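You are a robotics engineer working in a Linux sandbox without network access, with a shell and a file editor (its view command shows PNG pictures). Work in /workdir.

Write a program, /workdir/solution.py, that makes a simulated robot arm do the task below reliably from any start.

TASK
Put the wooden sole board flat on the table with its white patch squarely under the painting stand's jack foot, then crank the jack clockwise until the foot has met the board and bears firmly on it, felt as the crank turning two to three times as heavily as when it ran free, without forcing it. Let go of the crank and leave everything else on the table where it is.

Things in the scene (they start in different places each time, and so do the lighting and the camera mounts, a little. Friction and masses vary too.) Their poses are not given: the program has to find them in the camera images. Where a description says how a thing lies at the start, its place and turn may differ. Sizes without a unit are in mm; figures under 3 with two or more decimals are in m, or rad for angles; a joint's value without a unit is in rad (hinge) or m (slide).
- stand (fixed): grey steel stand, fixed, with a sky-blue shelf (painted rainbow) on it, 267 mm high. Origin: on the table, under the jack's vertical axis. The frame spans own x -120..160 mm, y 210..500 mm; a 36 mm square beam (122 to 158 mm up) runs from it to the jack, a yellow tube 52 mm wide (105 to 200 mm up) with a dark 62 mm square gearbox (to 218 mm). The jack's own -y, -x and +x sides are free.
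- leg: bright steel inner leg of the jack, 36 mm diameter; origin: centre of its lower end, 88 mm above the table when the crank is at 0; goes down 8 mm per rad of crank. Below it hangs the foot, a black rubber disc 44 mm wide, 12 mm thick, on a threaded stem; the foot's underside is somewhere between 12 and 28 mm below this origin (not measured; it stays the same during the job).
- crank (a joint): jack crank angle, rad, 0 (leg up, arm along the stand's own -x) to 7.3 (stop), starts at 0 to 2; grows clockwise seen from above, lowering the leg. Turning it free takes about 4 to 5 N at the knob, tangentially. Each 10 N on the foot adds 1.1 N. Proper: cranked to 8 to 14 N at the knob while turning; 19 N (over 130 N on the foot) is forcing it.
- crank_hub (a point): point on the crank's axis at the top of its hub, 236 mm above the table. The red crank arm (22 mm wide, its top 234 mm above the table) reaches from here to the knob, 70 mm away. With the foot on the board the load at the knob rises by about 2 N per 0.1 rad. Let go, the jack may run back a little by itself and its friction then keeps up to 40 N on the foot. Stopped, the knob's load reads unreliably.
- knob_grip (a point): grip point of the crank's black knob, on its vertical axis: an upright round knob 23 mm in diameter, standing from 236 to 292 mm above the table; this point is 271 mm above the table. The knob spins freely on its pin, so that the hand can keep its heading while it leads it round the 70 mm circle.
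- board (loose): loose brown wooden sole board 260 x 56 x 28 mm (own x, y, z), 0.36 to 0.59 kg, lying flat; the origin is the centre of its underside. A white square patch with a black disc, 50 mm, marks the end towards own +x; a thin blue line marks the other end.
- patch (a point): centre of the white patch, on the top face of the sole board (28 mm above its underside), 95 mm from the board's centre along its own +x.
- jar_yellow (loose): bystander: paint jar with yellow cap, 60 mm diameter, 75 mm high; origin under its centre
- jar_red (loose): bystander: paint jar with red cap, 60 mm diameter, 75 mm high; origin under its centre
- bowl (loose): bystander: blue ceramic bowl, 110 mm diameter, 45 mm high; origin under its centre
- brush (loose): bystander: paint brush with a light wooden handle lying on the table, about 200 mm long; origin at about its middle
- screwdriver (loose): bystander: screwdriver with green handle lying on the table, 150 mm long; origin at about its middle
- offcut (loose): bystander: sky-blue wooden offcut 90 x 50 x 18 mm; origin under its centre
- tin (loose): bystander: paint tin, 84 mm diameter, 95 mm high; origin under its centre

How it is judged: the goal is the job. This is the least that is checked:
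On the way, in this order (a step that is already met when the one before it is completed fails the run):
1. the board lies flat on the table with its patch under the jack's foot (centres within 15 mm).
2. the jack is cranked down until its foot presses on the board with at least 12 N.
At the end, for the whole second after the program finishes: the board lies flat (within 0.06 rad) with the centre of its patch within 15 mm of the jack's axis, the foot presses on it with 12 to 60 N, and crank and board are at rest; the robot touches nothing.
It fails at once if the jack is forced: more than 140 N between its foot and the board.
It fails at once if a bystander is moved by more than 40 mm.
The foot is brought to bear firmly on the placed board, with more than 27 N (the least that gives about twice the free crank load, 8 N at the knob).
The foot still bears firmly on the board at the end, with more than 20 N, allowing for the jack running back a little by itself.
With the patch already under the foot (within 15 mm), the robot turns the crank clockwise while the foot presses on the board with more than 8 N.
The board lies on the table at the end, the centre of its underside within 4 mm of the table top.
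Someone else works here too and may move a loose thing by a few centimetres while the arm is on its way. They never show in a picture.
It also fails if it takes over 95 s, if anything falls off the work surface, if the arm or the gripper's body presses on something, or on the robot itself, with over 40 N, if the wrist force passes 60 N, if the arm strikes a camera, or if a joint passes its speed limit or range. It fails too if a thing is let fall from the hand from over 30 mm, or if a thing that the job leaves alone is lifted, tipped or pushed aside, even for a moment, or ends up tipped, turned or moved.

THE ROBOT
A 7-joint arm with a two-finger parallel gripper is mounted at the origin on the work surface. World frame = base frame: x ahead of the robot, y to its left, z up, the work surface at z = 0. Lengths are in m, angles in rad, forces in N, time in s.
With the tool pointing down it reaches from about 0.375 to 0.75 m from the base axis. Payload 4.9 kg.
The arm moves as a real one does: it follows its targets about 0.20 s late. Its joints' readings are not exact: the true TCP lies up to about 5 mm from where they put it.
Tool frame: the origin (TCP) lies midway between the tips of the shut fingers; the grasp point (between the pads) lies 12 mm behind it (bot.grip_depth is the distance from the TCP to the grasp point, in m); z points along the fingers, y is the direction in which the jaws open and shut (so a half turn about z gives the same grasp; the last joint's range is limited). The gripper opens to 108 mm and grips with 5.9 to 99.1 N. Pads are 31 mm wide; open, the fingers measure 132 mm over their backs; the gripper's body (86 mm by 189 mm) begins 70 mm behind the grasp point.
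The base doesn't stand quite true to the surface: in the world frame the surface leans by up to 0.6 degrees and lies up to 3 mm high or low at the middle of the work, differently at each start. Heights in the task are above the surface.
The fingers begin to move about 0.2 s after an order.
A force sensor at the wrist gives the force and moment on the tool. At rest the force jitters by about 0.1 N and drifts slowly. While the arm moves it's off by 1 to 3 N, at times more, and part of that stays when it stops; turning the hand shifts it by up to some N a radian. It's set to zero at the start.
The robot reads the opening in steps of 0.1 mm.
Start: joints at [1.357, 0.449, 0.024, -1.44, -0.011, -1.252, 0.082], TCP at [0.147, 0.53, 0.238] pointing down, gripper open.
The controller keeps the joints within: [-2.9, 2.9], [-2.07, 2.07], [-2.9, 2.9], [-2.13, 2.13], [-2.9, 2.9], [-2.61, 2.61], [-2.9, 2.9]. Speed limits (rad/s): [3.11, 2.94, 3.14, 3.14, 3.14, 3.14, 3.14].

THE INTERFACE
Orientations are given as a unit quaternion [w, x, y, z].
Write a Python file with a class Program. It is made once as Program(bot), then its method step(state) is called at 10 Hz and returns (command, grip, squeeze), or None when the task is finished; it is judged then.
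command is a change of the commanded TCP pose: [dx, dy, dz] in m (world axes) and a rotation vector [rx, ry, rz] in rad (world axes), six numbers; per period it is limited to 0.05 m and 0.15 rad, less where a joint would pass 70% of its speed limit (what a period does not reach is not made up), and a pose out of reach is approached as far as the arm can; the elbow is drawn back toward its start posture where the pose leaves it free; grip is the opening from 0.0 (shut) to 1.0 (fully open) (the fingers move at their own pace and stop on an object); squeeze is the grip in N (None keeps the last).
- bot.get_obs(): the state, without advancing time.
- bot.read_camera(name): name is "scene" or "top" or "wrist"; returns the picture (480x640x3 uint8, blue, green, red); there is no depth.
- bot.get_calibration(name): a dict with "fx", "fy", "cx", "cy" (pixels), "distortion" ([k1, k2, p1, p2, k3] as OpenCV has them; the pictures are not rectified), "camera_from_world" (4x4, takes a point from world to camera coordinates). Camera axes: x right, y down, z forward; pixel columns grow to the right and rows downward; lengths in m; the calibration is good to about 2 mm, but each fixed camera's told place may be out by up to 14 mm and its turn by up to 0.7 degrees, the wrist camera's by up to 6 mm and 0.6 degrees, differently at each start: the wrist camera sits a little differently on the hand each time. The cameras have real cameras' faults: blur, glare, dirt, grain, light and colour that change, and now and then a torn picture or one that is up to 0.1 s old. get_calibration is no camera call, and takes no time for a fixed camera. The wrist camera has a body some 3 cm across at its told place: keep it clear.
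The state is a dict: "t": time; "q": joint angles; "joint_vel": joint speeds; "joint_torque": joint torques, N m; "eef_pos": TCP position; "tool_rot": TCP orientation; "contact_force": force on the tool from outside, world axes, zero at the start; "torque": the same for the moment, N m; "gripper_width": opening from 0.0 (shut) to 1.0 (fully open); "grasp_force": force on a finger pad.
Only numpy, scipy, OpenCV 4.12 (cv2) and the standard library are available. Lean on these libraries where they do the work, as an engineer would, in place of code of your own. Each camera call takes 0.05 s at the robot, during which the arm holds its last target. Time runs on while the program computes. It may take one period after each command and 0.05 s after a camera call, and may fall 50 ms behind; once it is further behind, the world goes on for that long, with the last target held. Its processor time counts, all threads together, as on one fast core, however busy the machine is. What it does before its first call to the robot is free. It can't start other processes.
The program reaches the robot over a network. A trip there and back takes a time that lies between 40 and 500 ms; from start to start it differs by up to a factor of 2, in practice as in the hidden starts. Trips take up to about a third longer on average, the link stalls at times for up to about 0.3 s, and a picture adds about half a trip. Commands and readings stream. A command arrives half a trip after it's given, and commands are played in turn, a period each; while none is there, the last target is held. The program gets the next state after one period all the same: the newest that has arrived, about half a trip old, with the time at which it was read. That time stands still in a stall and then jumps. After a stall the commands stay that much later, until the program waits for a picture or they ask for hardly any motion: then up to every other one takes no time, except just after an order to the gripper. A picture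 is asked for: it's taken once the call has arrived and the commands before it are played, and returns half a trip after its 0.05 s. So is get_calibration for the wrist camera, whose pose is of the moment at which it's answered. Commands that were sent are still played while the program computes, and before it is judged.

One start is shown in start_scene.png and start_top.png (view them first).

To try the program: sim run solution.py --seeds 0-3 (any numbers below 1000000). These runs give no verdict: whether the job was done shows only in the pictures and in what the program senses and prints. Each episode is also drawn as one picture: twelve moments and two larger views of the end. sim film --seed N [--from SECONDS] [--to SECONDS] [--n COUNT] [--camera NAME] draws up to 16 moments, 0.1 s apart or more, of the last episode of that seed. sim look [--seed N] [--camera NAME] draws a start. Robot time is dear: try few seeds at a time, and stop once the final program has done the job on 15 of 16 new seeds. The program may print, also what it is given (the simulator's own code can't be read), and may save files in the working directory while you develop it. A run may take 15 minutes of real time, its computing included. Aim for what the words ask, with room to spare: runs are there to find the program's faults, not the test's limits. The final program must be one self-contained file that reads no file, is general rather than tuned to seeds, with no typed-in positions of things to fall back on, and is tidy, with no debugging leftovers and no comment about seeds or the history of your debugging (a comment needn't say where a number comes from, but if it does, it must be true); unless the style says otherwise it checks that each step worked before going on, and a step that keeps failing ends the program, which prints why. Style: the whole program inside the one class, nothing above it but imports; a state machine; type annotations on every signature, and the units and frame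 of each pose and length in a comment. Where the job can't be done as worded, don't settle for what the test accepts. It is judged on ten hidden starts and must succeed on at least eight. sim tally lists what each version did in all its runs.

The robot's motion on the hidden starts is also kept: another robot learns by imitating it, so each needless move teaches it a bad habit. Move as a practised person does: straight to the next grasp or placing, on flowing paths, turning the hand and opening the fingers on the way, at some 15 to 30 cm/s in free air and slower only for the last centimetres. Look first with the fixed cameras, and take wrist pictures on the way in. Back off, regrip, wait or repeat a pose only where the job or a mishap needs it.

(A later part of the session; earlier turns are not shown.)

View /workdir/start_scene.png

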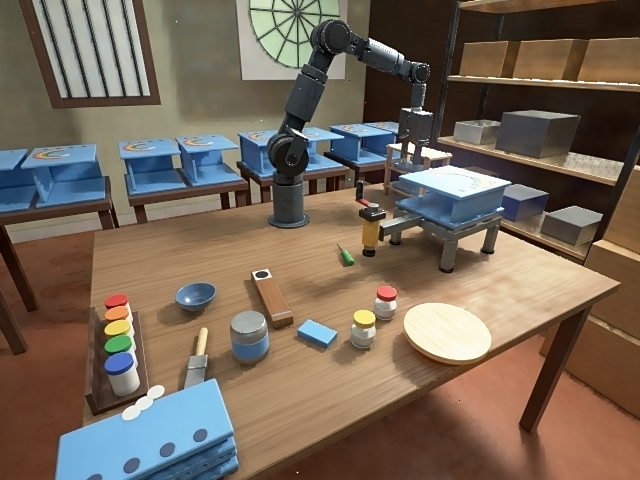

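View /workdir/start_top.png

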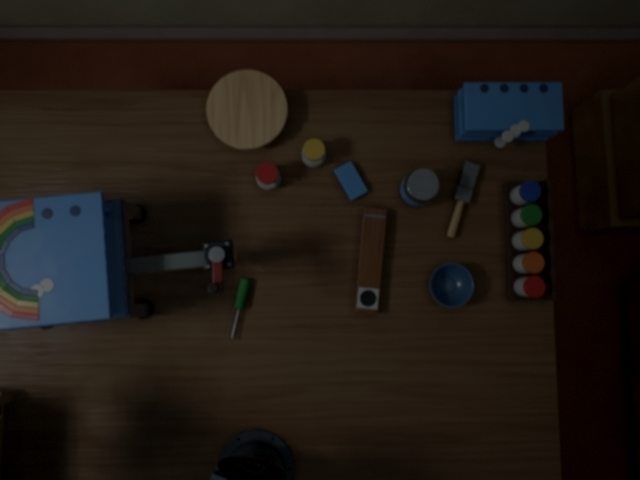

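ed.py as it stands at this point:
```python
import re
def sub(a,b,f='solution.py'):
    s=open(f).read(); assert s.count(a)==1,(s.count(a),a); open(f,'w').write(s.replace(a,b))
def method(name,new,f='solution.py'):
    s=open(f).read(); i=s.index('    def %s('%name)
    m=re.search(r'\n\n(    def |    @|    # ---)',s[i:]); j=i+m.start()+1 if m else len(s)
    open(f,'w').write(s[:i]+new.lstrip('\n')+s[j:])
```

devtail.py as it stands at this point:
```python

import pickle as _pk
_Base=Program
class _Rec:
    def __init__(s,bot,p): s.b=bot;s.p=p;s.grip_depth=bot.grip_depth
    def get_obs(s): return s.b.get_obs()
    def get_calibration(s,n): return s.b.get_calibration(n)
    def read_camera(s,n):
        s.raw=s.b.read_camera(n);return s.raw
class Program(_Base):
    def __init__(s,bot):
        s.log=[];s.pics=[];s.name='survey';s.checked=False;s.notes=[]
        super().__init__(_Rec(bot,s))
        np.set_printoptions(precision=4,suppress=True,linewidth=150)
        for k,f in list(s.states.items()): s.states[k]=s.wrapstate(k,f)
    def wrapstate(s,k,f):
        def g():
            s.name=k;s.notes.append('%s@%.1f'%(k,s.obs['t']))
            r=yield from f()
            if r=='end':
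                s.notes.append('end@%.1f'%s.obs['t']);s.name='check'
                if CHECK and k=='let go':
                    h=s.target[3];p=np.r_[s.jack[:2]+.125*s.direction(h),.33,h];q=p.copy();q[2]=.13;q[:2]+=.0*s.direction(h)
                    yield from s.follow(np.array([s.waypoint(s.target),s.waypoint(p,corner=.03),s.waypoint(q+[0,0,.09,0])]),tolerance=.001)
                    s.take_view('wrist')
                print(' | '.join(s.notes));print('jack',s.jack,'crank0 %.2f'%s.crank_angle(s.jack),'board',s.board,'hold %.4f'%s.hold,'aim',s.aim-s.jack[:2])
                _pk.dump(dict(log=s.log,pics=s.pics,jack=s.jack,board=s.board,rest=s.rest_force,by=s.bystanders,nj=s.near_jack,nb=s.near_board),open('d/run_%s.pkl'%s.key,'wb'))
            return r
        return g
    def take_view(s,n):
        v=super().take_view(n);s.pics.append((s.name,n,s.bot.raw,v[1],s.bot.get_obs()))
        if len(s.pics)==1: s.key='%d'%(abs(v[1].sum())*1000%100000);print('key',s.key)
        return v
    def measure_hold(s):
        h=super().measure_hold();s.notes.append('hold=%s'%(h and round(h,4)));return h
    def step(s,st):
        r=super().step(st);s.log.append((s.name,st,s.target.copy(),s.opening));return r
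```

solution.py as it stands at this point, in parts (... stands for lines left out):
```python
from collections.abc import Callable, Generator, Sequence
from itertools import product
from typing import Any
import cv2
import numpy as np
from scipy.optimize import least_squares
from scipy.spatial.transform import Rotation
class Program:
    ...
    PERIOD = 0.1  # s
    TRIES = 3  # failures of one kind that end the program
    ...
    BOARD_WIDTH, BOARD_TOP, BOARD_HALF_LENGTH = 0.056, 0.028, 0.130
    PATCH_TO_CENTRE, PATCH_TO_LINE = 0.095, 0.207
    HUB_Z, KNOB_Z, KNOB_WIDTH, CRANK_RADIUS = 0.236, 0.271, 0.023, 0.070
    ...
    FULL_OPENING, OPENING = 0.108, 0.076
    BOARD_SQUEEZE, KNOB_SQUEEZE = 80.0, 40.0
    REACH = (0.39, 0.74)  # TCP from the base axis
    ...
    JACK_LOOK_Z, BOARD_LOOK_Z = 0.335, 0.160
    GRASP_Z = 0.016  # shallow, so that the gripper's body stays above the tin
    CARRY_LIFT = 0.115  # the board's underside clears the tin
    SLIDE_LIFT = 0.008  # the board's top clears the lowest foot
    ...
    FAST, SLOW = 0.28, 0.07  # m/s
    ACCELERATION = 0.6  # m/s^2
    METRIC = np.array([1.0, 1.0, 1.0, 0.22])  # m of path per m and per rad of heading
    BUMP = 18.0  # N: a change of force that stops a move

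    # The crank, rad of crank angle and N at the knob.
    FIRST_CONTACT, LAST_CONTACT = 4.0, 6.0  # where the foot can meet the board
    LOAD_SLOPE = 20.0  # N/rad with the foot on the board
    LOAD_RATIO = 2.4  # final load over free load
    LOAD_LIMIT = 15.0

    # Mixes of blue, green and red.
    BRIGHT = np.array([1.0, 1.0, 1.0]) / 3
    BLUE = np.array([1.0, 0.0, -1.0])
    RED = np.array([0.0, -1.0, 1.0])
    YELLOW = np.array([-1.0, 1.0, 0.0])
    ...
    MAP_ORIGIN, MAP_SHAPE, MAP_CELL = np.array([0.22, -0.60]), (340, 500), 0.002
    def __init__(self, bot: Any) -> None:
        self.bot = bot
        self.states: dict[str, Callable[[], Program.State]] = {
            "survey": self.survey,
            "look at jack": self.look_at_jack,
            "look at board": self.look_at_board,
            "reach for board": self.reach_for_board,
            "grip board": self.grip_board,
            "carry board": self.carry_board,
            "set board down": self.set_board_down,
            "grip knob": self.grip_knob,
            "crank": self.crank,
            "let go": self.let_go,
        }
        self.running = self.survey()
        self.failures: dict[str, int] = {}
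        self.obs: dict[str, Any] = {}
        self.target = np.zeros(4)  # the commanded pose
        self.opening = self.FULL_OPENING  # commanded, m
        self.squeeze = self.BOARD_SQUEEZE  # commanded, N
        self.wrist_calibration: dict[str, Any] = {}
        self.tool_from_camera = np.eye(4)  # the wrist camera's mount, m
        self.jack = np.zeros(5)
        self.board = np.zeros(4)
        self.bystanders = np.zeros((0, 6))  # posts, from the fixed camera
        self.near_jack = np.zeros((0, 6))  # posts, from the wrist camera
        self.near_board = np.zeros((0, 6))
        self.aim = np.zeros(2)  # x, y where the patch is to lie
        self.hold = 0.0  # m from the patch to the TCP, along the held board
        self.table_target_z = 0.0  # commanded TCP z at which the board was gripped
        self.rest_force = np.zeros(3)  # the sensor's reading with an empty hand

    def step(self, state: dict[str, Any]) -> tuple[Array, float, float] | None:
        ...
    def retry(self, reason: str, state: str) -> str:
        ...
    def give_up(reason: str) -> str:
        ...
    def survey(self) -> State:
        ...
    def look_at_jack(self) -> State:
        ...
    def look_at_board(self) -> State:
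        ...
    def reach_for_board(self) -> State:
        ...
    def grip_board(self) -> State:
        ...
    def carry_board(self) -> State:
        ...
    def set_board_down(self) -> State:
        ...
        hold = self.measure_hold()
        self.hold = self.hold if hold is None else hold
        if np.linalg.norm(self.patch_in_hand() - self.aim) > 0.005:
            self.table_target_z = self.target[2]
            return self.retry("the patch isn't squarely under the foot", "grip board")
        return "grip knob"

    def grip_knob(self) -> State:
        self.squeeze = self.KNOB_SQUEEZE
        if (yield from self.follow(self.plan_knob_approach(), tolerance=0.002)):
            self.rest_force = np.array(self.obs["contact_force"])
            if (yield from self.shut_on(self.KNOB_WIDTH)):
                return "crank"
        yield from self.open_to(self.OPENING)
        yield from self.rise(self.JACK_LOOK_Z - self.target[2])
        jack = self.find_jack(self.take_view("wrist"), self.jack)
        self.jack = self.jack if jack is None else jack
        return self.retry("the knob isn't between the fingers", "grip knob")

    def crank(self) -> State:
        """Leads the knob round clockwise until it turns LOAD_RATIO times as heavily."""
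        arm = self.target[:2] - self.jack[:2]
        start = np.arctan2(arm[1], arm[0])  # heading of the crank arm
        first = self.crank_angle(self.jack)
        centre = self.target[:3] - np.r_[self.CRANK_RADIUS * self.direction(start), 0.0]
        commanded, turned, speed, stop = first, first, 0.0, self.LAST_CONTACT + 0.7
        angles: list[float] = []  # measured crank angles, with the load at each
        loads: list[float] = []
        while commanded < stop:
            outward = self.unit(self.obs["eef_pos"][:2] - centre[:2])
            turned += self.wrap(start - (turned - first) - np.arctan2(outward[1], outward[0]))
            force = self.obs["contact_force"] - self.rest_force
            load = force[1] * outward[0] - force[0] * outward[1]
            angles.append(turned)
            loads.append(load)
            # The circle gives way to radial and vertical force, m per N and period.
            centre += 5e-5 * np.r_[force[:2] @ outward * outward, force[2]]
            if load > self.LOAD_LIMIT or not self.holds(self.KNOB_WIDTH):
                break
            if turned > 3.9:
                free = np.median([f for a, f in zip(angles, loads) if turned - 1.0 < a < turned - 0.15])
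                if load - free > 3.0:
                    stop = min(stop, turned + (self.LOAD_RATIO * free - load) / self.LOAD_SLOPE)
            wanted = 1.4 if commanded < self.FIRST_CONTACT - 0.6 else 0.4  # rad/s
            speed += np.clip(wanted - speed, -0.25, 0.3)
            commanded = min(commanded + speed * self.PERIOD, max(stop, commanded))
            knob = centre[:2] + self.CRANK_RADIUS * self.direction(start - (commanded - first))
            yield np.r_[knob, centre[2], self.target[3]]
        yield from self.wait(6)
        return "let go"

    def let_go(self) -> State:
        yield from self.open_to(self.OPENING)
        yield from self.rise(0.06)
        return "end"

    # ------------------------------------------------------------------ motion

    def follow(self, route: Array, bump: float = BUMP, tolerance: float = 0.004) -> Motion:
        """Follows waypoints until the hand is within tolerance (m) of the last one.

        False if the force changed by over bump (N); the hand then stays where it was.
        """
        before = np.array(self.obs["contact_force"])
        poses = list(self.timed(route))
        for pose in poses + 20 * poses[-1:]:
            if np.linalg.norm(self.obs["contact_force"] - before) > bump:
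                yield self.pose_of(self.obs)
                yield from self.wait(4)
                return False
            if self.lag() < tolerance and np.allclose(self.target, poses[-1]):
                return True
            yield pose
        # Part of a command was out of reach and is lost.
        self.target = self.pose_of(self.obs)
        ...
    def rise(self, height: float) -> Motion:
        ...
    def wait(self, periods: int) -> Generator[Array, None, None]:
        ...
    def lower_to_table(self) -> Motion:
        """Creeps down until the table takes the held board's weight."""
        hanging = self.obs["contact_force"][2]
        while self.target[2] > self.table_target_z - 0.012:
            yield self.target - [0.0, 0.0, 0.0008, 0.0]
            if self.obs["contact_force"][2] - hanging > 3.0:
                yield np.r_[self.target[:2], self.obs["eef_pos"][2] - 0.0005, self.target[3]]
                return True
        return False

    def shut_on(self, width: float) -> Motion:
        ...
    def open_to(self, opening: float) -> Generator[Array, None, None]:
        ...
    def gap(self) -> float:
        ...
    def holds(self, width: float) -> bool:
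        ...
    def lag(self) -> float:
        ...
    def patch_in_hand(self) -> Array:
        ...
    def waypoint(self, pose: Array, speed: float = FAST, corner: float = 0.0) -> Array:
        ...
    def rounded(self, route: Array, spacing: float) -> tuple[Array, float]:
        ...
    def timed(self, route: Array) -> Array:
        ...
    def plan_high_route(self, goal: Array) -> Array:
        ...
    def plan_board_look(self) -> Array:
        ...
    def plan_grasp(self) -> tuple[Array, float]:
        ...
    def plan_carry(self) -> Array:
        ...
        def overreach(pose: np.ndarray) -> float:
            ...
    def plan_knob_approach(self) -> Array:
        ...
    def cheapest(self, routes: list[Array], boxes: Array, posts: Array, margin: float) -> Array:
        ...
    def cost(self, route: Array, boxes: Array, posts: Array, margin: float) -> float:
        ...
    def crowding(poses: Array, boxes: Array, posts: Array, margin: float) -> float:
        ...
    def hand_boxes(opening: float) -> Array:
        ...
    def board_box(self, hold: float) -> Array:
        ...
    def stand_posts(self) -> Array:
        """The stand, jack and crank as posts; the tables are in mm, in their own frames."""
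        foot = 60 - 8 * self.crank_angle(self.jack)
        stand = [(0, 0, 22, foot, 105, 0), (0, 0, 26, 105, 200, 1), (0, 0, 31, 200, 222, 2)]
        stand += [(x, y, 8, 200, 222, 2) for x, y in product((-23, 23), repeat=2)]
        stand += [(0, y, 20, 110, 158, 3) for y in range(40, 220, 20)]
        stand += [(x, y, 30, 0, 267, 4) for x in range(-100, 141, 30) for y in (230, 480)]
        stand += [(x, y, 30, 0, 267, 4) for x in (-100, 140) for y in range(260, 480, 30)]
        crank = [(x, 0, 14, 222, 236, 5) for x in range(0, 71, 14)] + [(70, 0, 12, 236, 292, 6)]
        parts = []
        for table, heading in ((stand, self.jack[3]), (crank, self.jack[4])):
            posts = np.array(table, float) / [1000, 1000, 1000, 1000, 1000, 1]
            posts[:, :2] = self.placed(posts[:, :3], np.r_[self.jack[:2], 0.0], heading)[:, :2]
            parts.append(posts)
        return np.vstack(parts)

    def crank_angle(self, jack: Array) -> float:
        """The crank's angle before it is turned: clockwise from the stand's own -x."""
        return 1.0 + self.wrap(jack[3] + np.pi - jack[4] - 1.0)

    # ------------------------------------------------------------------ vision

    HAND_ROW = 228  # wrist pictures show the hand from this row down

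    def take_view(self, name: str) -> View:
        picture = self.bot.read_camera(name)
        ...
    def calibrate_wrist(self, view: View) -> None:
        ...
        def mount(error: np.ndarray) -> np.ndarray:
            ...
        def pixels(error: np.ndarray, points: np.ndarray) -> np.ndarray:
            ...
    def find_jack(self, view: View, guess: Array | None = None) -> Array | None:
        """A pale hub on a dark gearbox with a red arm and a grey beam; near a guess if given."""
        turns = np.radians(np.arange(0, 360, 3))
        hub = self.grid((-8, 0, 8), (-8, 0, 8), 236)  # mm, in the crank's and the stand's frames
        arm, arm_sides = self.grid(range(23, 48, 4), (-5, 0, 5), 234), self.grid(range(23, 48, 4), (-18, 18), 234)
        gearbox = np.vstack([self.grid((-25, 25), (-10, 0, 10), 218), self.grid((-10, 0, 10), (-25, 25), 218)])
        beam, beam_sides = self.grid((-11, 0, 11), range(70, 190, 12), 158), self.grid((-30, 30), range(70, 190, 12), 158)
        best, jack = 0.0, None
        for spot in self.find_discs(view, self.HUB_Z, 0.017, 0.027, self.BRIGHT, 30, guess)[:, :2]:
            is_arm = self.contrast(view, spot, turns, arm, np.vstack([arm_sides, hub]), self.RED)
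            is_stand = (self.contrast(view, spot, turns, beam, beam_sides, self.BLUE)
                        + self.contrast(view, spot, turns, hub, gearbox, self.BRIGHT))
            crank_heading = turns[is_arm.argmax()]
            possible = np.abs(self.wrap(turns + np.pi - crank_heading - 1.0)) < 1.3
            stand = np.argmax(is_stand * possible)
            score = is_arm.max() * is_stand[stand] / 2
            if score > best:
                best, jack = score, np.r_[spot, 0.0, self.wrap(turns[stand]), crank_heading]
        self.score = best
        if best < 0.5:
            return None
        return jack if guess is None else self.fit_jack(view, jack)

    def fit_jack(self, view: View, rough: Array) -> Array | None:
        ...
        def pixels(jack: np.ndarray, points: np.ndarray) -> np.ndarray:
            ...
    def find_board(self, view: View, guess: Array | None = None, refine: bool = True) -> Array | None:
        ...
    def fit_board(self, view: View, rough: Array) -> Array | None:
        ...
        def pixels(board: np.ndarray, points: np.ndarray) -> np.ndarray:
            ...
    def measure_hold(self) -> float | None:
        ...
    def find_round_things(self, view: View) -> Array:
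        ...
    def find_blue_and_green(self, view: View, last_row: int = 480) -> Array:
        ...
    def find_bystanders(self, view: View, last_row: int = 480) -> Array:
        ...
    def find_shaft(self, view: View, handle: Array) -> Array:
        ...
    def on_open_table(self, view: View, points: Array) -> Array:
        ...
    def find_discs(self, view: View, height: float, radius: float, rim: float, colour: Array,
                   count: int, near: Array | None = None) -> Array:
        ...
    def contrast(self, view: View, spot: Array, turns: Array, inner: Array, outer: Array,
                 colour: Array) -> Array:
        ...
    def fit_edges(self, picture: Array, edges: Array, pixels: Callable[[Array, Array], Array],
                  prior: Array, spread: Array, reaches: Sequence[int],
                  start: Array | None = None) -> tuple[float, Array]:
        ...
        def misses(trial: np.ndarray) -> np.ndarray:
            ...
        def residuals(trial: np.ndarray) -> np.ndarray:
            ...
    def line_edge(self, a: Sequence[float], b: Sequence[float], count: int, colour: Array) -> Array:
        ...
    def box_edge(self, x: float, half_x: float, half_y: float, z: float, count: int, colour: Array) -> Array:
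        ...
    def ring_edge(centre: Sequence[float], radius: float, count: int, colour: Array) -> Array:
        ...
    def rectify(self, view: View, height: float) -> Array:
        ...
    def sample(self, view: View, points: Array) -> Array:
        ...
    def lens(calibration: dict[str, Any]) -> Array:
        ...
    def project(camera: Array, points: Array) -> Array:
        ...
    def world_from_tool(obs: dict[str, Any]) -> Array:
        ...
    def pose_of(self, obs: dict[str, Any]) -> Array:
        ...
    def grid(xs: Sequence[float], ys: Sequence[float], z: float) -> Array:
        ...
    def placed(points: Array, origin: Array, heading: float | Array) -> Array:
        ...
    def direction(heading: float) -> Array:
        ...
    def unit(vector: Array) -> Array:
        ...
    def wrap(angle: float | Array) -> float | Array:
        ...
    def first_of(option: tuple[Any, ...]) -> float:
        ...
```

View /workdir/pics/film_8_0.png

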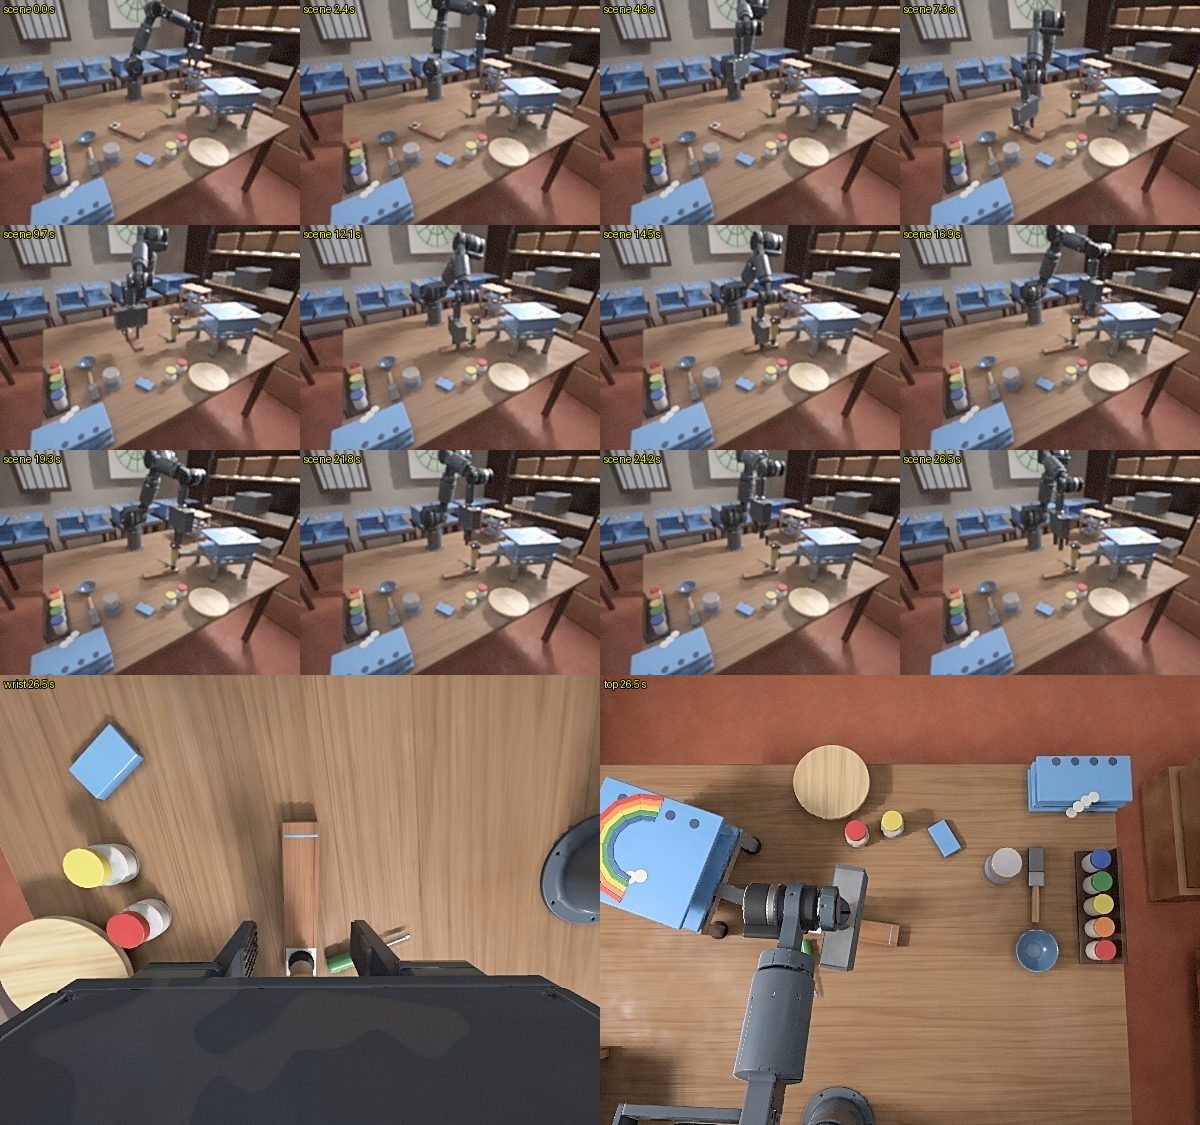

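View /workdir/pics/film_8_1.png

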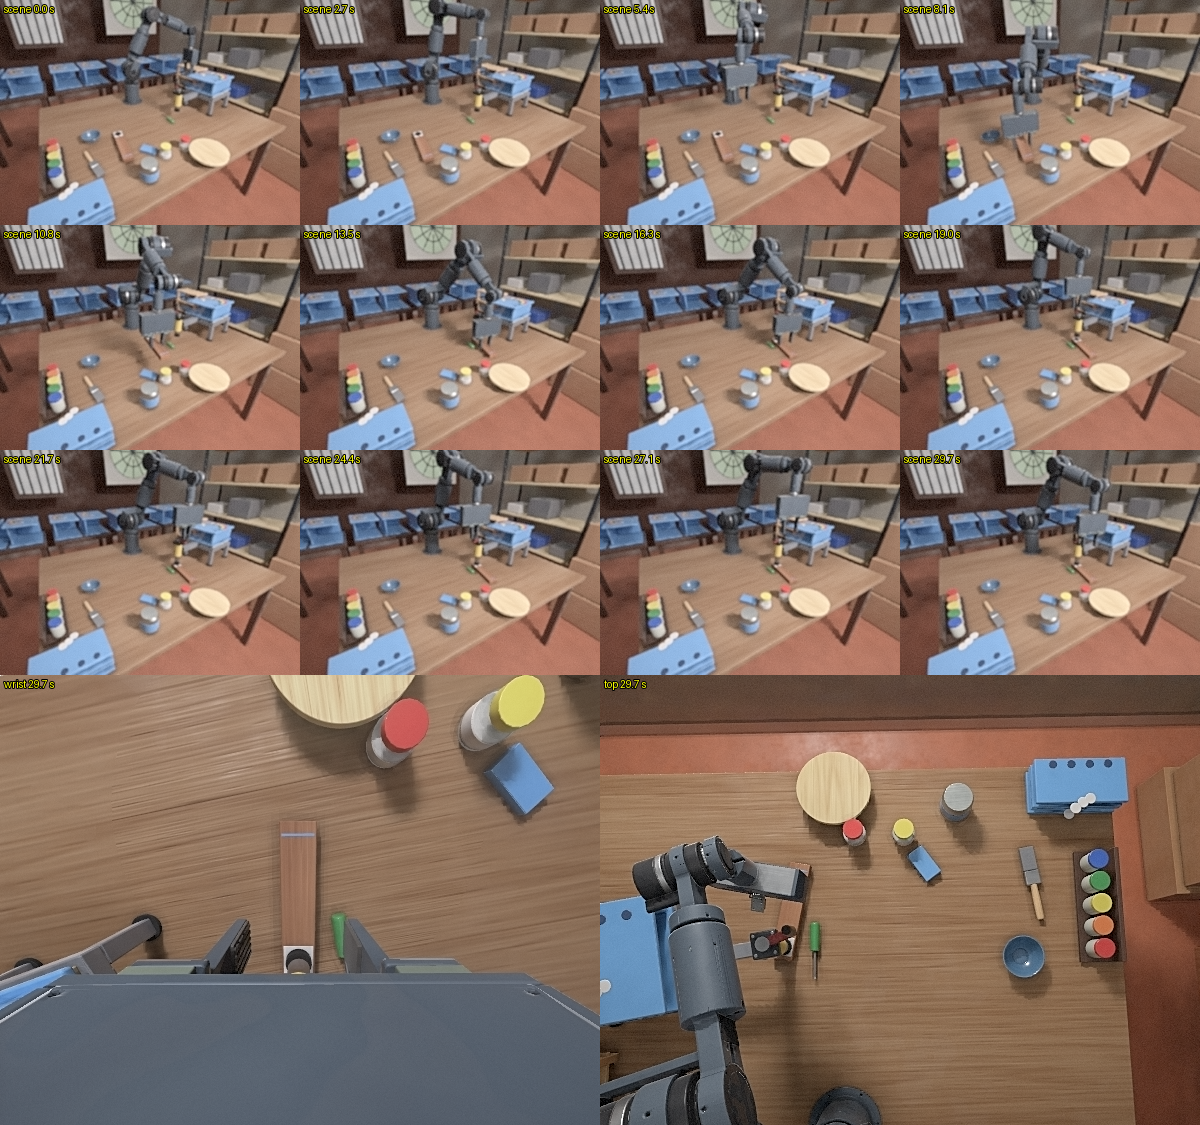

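```bash
cd /workdir; cat > e3.py <<'E'
from ed import *
method('crank','''
    def crank(self) -> State:
        """Leads the knob round clockwise until it turns LOAD_RATIO times as heavily as when free.

        Where the foot can meet the board, the command runs only so far ahead of the crank
        that the load it may still add is less than the rise that is wanted.
        """
        arm = self.unit(self.target[:2] - self.jack[:2])
        commanded = self.turned = self.crank_angle(self.jack)
        zero = np.arctan2(arm[1], arm[0]) + commanded  # the arm's heading at crank angle 0
        centre = self.target[:3] - np.r_[self.CRANK_RADIUS * arm, 0.0]
        speed = 0.0  # rad/s
        history: list[tuple[float, float]] = []  # crank angle and load
        for _ in range(300):
            arm = self.unit(self.obs["eef_pos"][:2] - centre[:2])
            self.turned += self.wrap(zero - self.turned - np.arctan2(arm[1], arm[0]))
            force = self.obs["contact_force"] - self.rest_force
            load = force[1] * arm[0] - force[0] * arm[1]
            history.append((self.turned, load))
            if not self.holds(self.KNOB_WIDTH):
                self.jack[4] = np.arctan2(arm[1], arm[0])
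                return (yield from self.look_for_knob_again())
            if load > self.LOAD_LIMIT or np.linalg.norm(force) > 35.0:
                yield self.pose_of(self.obs)
                yield from self.let_go()
                return self.give_up(f"the crank jams at {self.turned:.1f} rad")
            if self.turned > self.LAST_CONTACT + 0.6:
                break

            furthest = max(self.FIRST_CONTACT + 0.1, self.turned + self.LEAD)
            earlier = [f for angle, f in history if 0.22 < self.turned - angle < 0.55]
            if earlier and self.turned > self.FIRST_CONTACT - 0.2:
                free = float(np.median(earlier))
                wanted = free + (self.LOAD_RATIO - 1) * np.clip(free, 4.0, 4.5)
                if load > wanted - 0.4 and history[-2][1] > wanted - 1.5:
                    print(f"Knob load: {free:.1f} N running free, {load:.1f} N on the board.")
                    yield from self.wait(1)
                    return "let go"
                furthest = min(furthest, self.turned + self.SAG + (wanted - load) / self.LOAD_SLOPE)

            braking = np.sqrt(0.36 ** 2 + 5.0 * max(self.FIRST_CONTACT - 0.15 - commanded, 0.0))
            speed = min(speed + 0.4, braking, 1.6)
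            commanded = np.clip(furthest, commanded - 0.02, commanded + speed * self.PERIOD)
            # The circle gives way to radial and vertical force, in m per N and period.
            centre[:2] += 4e-5 * (force[:2] @ arm) * arm
            centre[2] += 2e-5 * (force[2] - np.clip(force[2], -2.0, 2.0))
            knob = centre[:2] + self.CRANK_RADIUS * self.direction(zero - commanded)
            yield np.r_[knob, centre[2], self.target[3]]
        yield from self.let_go()
        return self.give_up("the foot doesn't come to bear on the board")
''')
method('grip_knob','''
    def grip_knob(self) -> State:
        self.squeeze = self.KNOB_SQUEEZE
        if (yield from self.follow(self.plan_knob_approach(), tolerance=0.002)):
            self.rest_force = np.array(self.obs["contact_force"])
            if (yield from self.shut_on(self.KNOB_WIDTH)):
                return "crank"
        return (yield from self.look_for_knob_again())

    def look_for_knob_again(self) -> State:
        yield from self.open_to(self.OPENING)
        yield from self.rise(self.JACK_LOOK_Z - self.target[2])
        yield from self.wait(2)
        jack = self.find_jack(self.take_view("wrist"), self.jack)
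        self.jack = self.jack if jack is None else jack
        return self.retry("the knob isn't between the fingers", "grip knob")
''')
method('crank_angle','''
    def crank_angle(self, jack: Array) -> float:
        """Clockwise from the stand's own -x, within half a turn of the angle last known."""
        return self.turned + self.wrap(jack[3] + np.pi - jack[4] - self.turned)
''')
sub("crank_heading - 1.0)) < 1.3","crank_heading - self.turned)) < 1.3")
sub("        self.board = np.zeros(4)\n","        self.turned = 1.0  # crank angle last known; at first the middle of where it may start\n        self.board = np.zeros(4)\n")
sub("""    LOAD_SLOPE = 20.0  # N/rad with the foot on the board
    LOAD_RATIO = 2.4  # final load over free load
""","""    LEAD = 0.14  # how far the command may run ahead of the crank there
    SAG = 0.025  # how far the arm stays behind its command under the final load
    LOAD_SLOPE = 31.0  # N/rad, as the wrist feels it with the foot on the board
    LOAD_RATIO = 2.35  # final load over free load
""")
sub('self.obs["eef_pos"][2] - 0.0005, self.target[3]]','self.obs["eef_pos"][2], self.target[3]]')
sub(".125*s.direction(h)",".112*s.direction(h)",'devtail.py')
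E
python3 e3.py; cat > chk.py <<'E'
import pickle,sys,glob,os,cv2,numpy as np
from solution import Program as P
np.set_printoptions(precision=1,suppress=True,linewidth=200)
class B: grip_depth=.0115
p=P(B());tiles=[]
keys=sys.argv[1:]
for k in keys:
    D=pickle.load(open(f'd/run_{k}.pkl','rb'));j=D['jack'];L=[]
    for n,st,c,op in D['log']:
        if n in('crank','let go') and st['grasp_force']>10:
            o=P.unit(st['eef_pos'][:2]-j[:2]);F=st['contact_force']-D['rest'];L.append((F[1]*o[0]-F[0]*o[1],F[:2]@o,F[2],(j[3]+np.pi-np.arctan2(o[1],o[0]))))
    mx={}
    for n,st,c,op in D['log']: mx[n]=max(mx.get(n,0),round(float(np.linalg.norm(st['contact_force'])),1))
    if L:
        L=np.array(L);print(k,'loads',L[-20:,0],'maxrad %.1f maxz %.1f'%tuple(abs(L[:,1:3]).max(0)),'end %.2f'%(L[-1,3]%(2*np.pi)))
    print('   ',list(mx.values()))
    n,c,im,M,ob=D['pics'][-1];h=D['log'][-1][2][3]
    g=np.stack(np.meshgrid(np.linspace(60,-40,400),np.linspace(-50,50,400),indexing='ij'),-1).reshape(-1,2)*[1,-1]/1000
    pts=p.placed(np.c_[g,0*g[:,0]+.03],j[:3],h).reshape(400,400,3)
    t=p.sample((im.astype(np.float32),M),pts);t=(255*(t/t.max())**.7).astype(np.uint8)
    tiles.append(cv2.putText(t,k,(5,25),0,.8,(0,255,0),2))
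while len(tiles)%4: tiles.append(tiles[0]*0)
cv2.imwrite('m.png',np.vstack([np.hstack(tiles[i:i+4]) for i in range(0,len(tiles),4)]))
E
cat > go.sh <<'E'
(cat solution.py; echo "CHECK=${2:-True}"; cat devtail.py) > dev.py; sim run dev.py --seeds $1 | tee last.log | grep -v drawn; python3 chk.py $(awk '/key /{print $2}' last.log)
E
bash go.sh 2,3,19,100
```

View /workdir/m.png

```text
seed 2: ran (32.67 s, 0.37 s of it while the program computed)
  peaks (forces smoothed over 0.04 s; joint_speed as a share of its limit): {'wrist_N': 33.68, 'joint_speed': 0.36}; upsets: ['board was moved 19 mm at 5.8 s']
  printed:
    key 76752
    Trying again: the knob isn't between the fingers.
    Knob load: 3.6 N running free, 8.7 N on the board.
    look at jack@0.0 | look at board@3.9 | reach for board@6.2 | grip board@8.2 | hold=0.1001 | carry board@8.8 | set board down@12.7 | hold=0.1 | grip knob@14.5 | grip knob@17.7 | crank@22.0 | let go@27.4 | end@28.8
    jack [ 0.4328 -0.0327 -0.0035 -0.4959  1.446 ] crank0 7.48 board [ 0.4421 -0.3593 -0.0012  0.1143] hold 0.1000 aim [ 0. -0.]
seed 3: ran (31.83 s, 0.33 s of it while the program computed)
  peaks (forces smoothed over 0.04 s; joint_speed as a share of its limit): {'wrist_N': 10.82, 'joint_speed': 0.36}; upsets: ['board was moved 25 mm at 5.2 s']
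  printed:
    key 79284
    Knob load: 3.5 N running free, 8.8 N on the board.
    look at jack@0.0 | look at board@4.0 | reach for board@6.1 | grip board@7.8 | hold=0.1103 | carry board@8.3 | set board down@12.5 | hold=0.1105 | grip knob@14.1 | crank@18.0 | let go@27.0 | end@28.4
    jack [ 0.6081 -0.0688 -0.0054 -0.0459  2.9032] crank0 6.48 board [ 0.4554 -0.2908 -0.003  -0.1272] hold 0.1105 aim [0. 0.]
seed 19: ran (32.55 s, 0.36 s of it while the program computed)
  peaks (forces smoothed over 0.04 s; joint_speed as a share of its limit): {'wrist_N': 42.59, 'joint_speed': 0.24}
  printed:
    key 72104
    Knob load: 4.3 N running free, 10.7 N on the board.
    look at jack@0.0 | look at board@3.6 | reach for board@6.0 | grip board@7.8 | hold=0.0926 | carry board@8.4 | set board down@14.6 | hold=0.0927 | grip knob@16.9 | crank@20.6 | let go@25.9 | end@27.3
    jack [ 0.4475  0.116  -0.003  -0.317   2.2127] crank0 6.90 board [ 0.4332 -0.2856 -0.0004  0.3512] hold 0.0927 aim [0.0003 0.005 ]
seed 100: ran (31.13 s, 0.54 s of it while the program computed)
  peaks (forces smoothed over 0.04 s; joint_speed as a share of its limit): {'wrist_N': 18.42, 'joint_speed': 0.39}
  printed:
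    key 90894
    Trying again: the wrist camera doesn't show the jack.
    Trying again: the wrist camera doesn't show the jack.
    Knob load: 3.9 N running free, 9.1 N on the board.
    look at jack@0.0 | look at jack@4.1 | look at jack@5.3 | look at board@6.3 | reach for board@8.1 | grip board@9.9 | hold=0.0917 | carry board@10.4 | set board down@14.6 | hold=0.0917 | grip knob@16.6 | crank@20.4 | let go@26.1 | end@27.5
    jack [ 0.5883 -0.0318 -0.0025 -0.2511  0.9198] crank0 1.97 board [ 0.4169 -0.1602 -0.0007 -0.035 ] hold 0.0917 aim [0. 0.]
4 run
76752 loads [3.8 4.  4.  3.9 3.7 3.5 3.6 3.6 4.  3.5 4.4 5.  6.1 7.3 8.6 8.7 8.9 9.  8.9 8.8] maxrad 4.2 maxz 17.8 end 4.72
    [1.8, 2.0, 2.0, 2.2, 6.5, 35.2, 22.1, 18.4, 9.4, 1.9]
79284 loads [3.4 3.6 3.7 3.6 3.8 3.7 3.3 3.1 3.7 4.5 5.2 5.7 6.7 7.5 8.3 8.8 9.  9.2 9.4 9.3] maxrad 8.1 maxz 8.4 end 5.34
    [1.9, 1.7, 2.3, 0.9, 7.4, 5.9, 13.5, 10.7, 10.7, 1.9]
72104 loads [ 4.3  4.2  4.   4.4  4.8  4.5  4.5  4.2  3.9  4.4  4.9  6.1  6.7  8.5  9.5 10.7 10.9 10.7 10.3 10. ] maxrad 4.8 maxz 14.8 end 4.82
    [2.1, 2.6, 1.9, 3.7, 10.9, 42.9, 23.3, 16.0, 11.2, 1.6]
90894 loads [4.  3.3 4.1 3.9 3.8 3.9 3.4 3.4 3.8 4.1 5.4 6.  7.1 7.7 8.5 8.9 9.4 9.4 9.4 9.5] maxrad 8.1 maxz 11.3 end 5.03
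    [2.2, 1.6, 2.1, 0.8, 6.0, 18.1, 5.5, 12.3, 10.3, 1.8]
```

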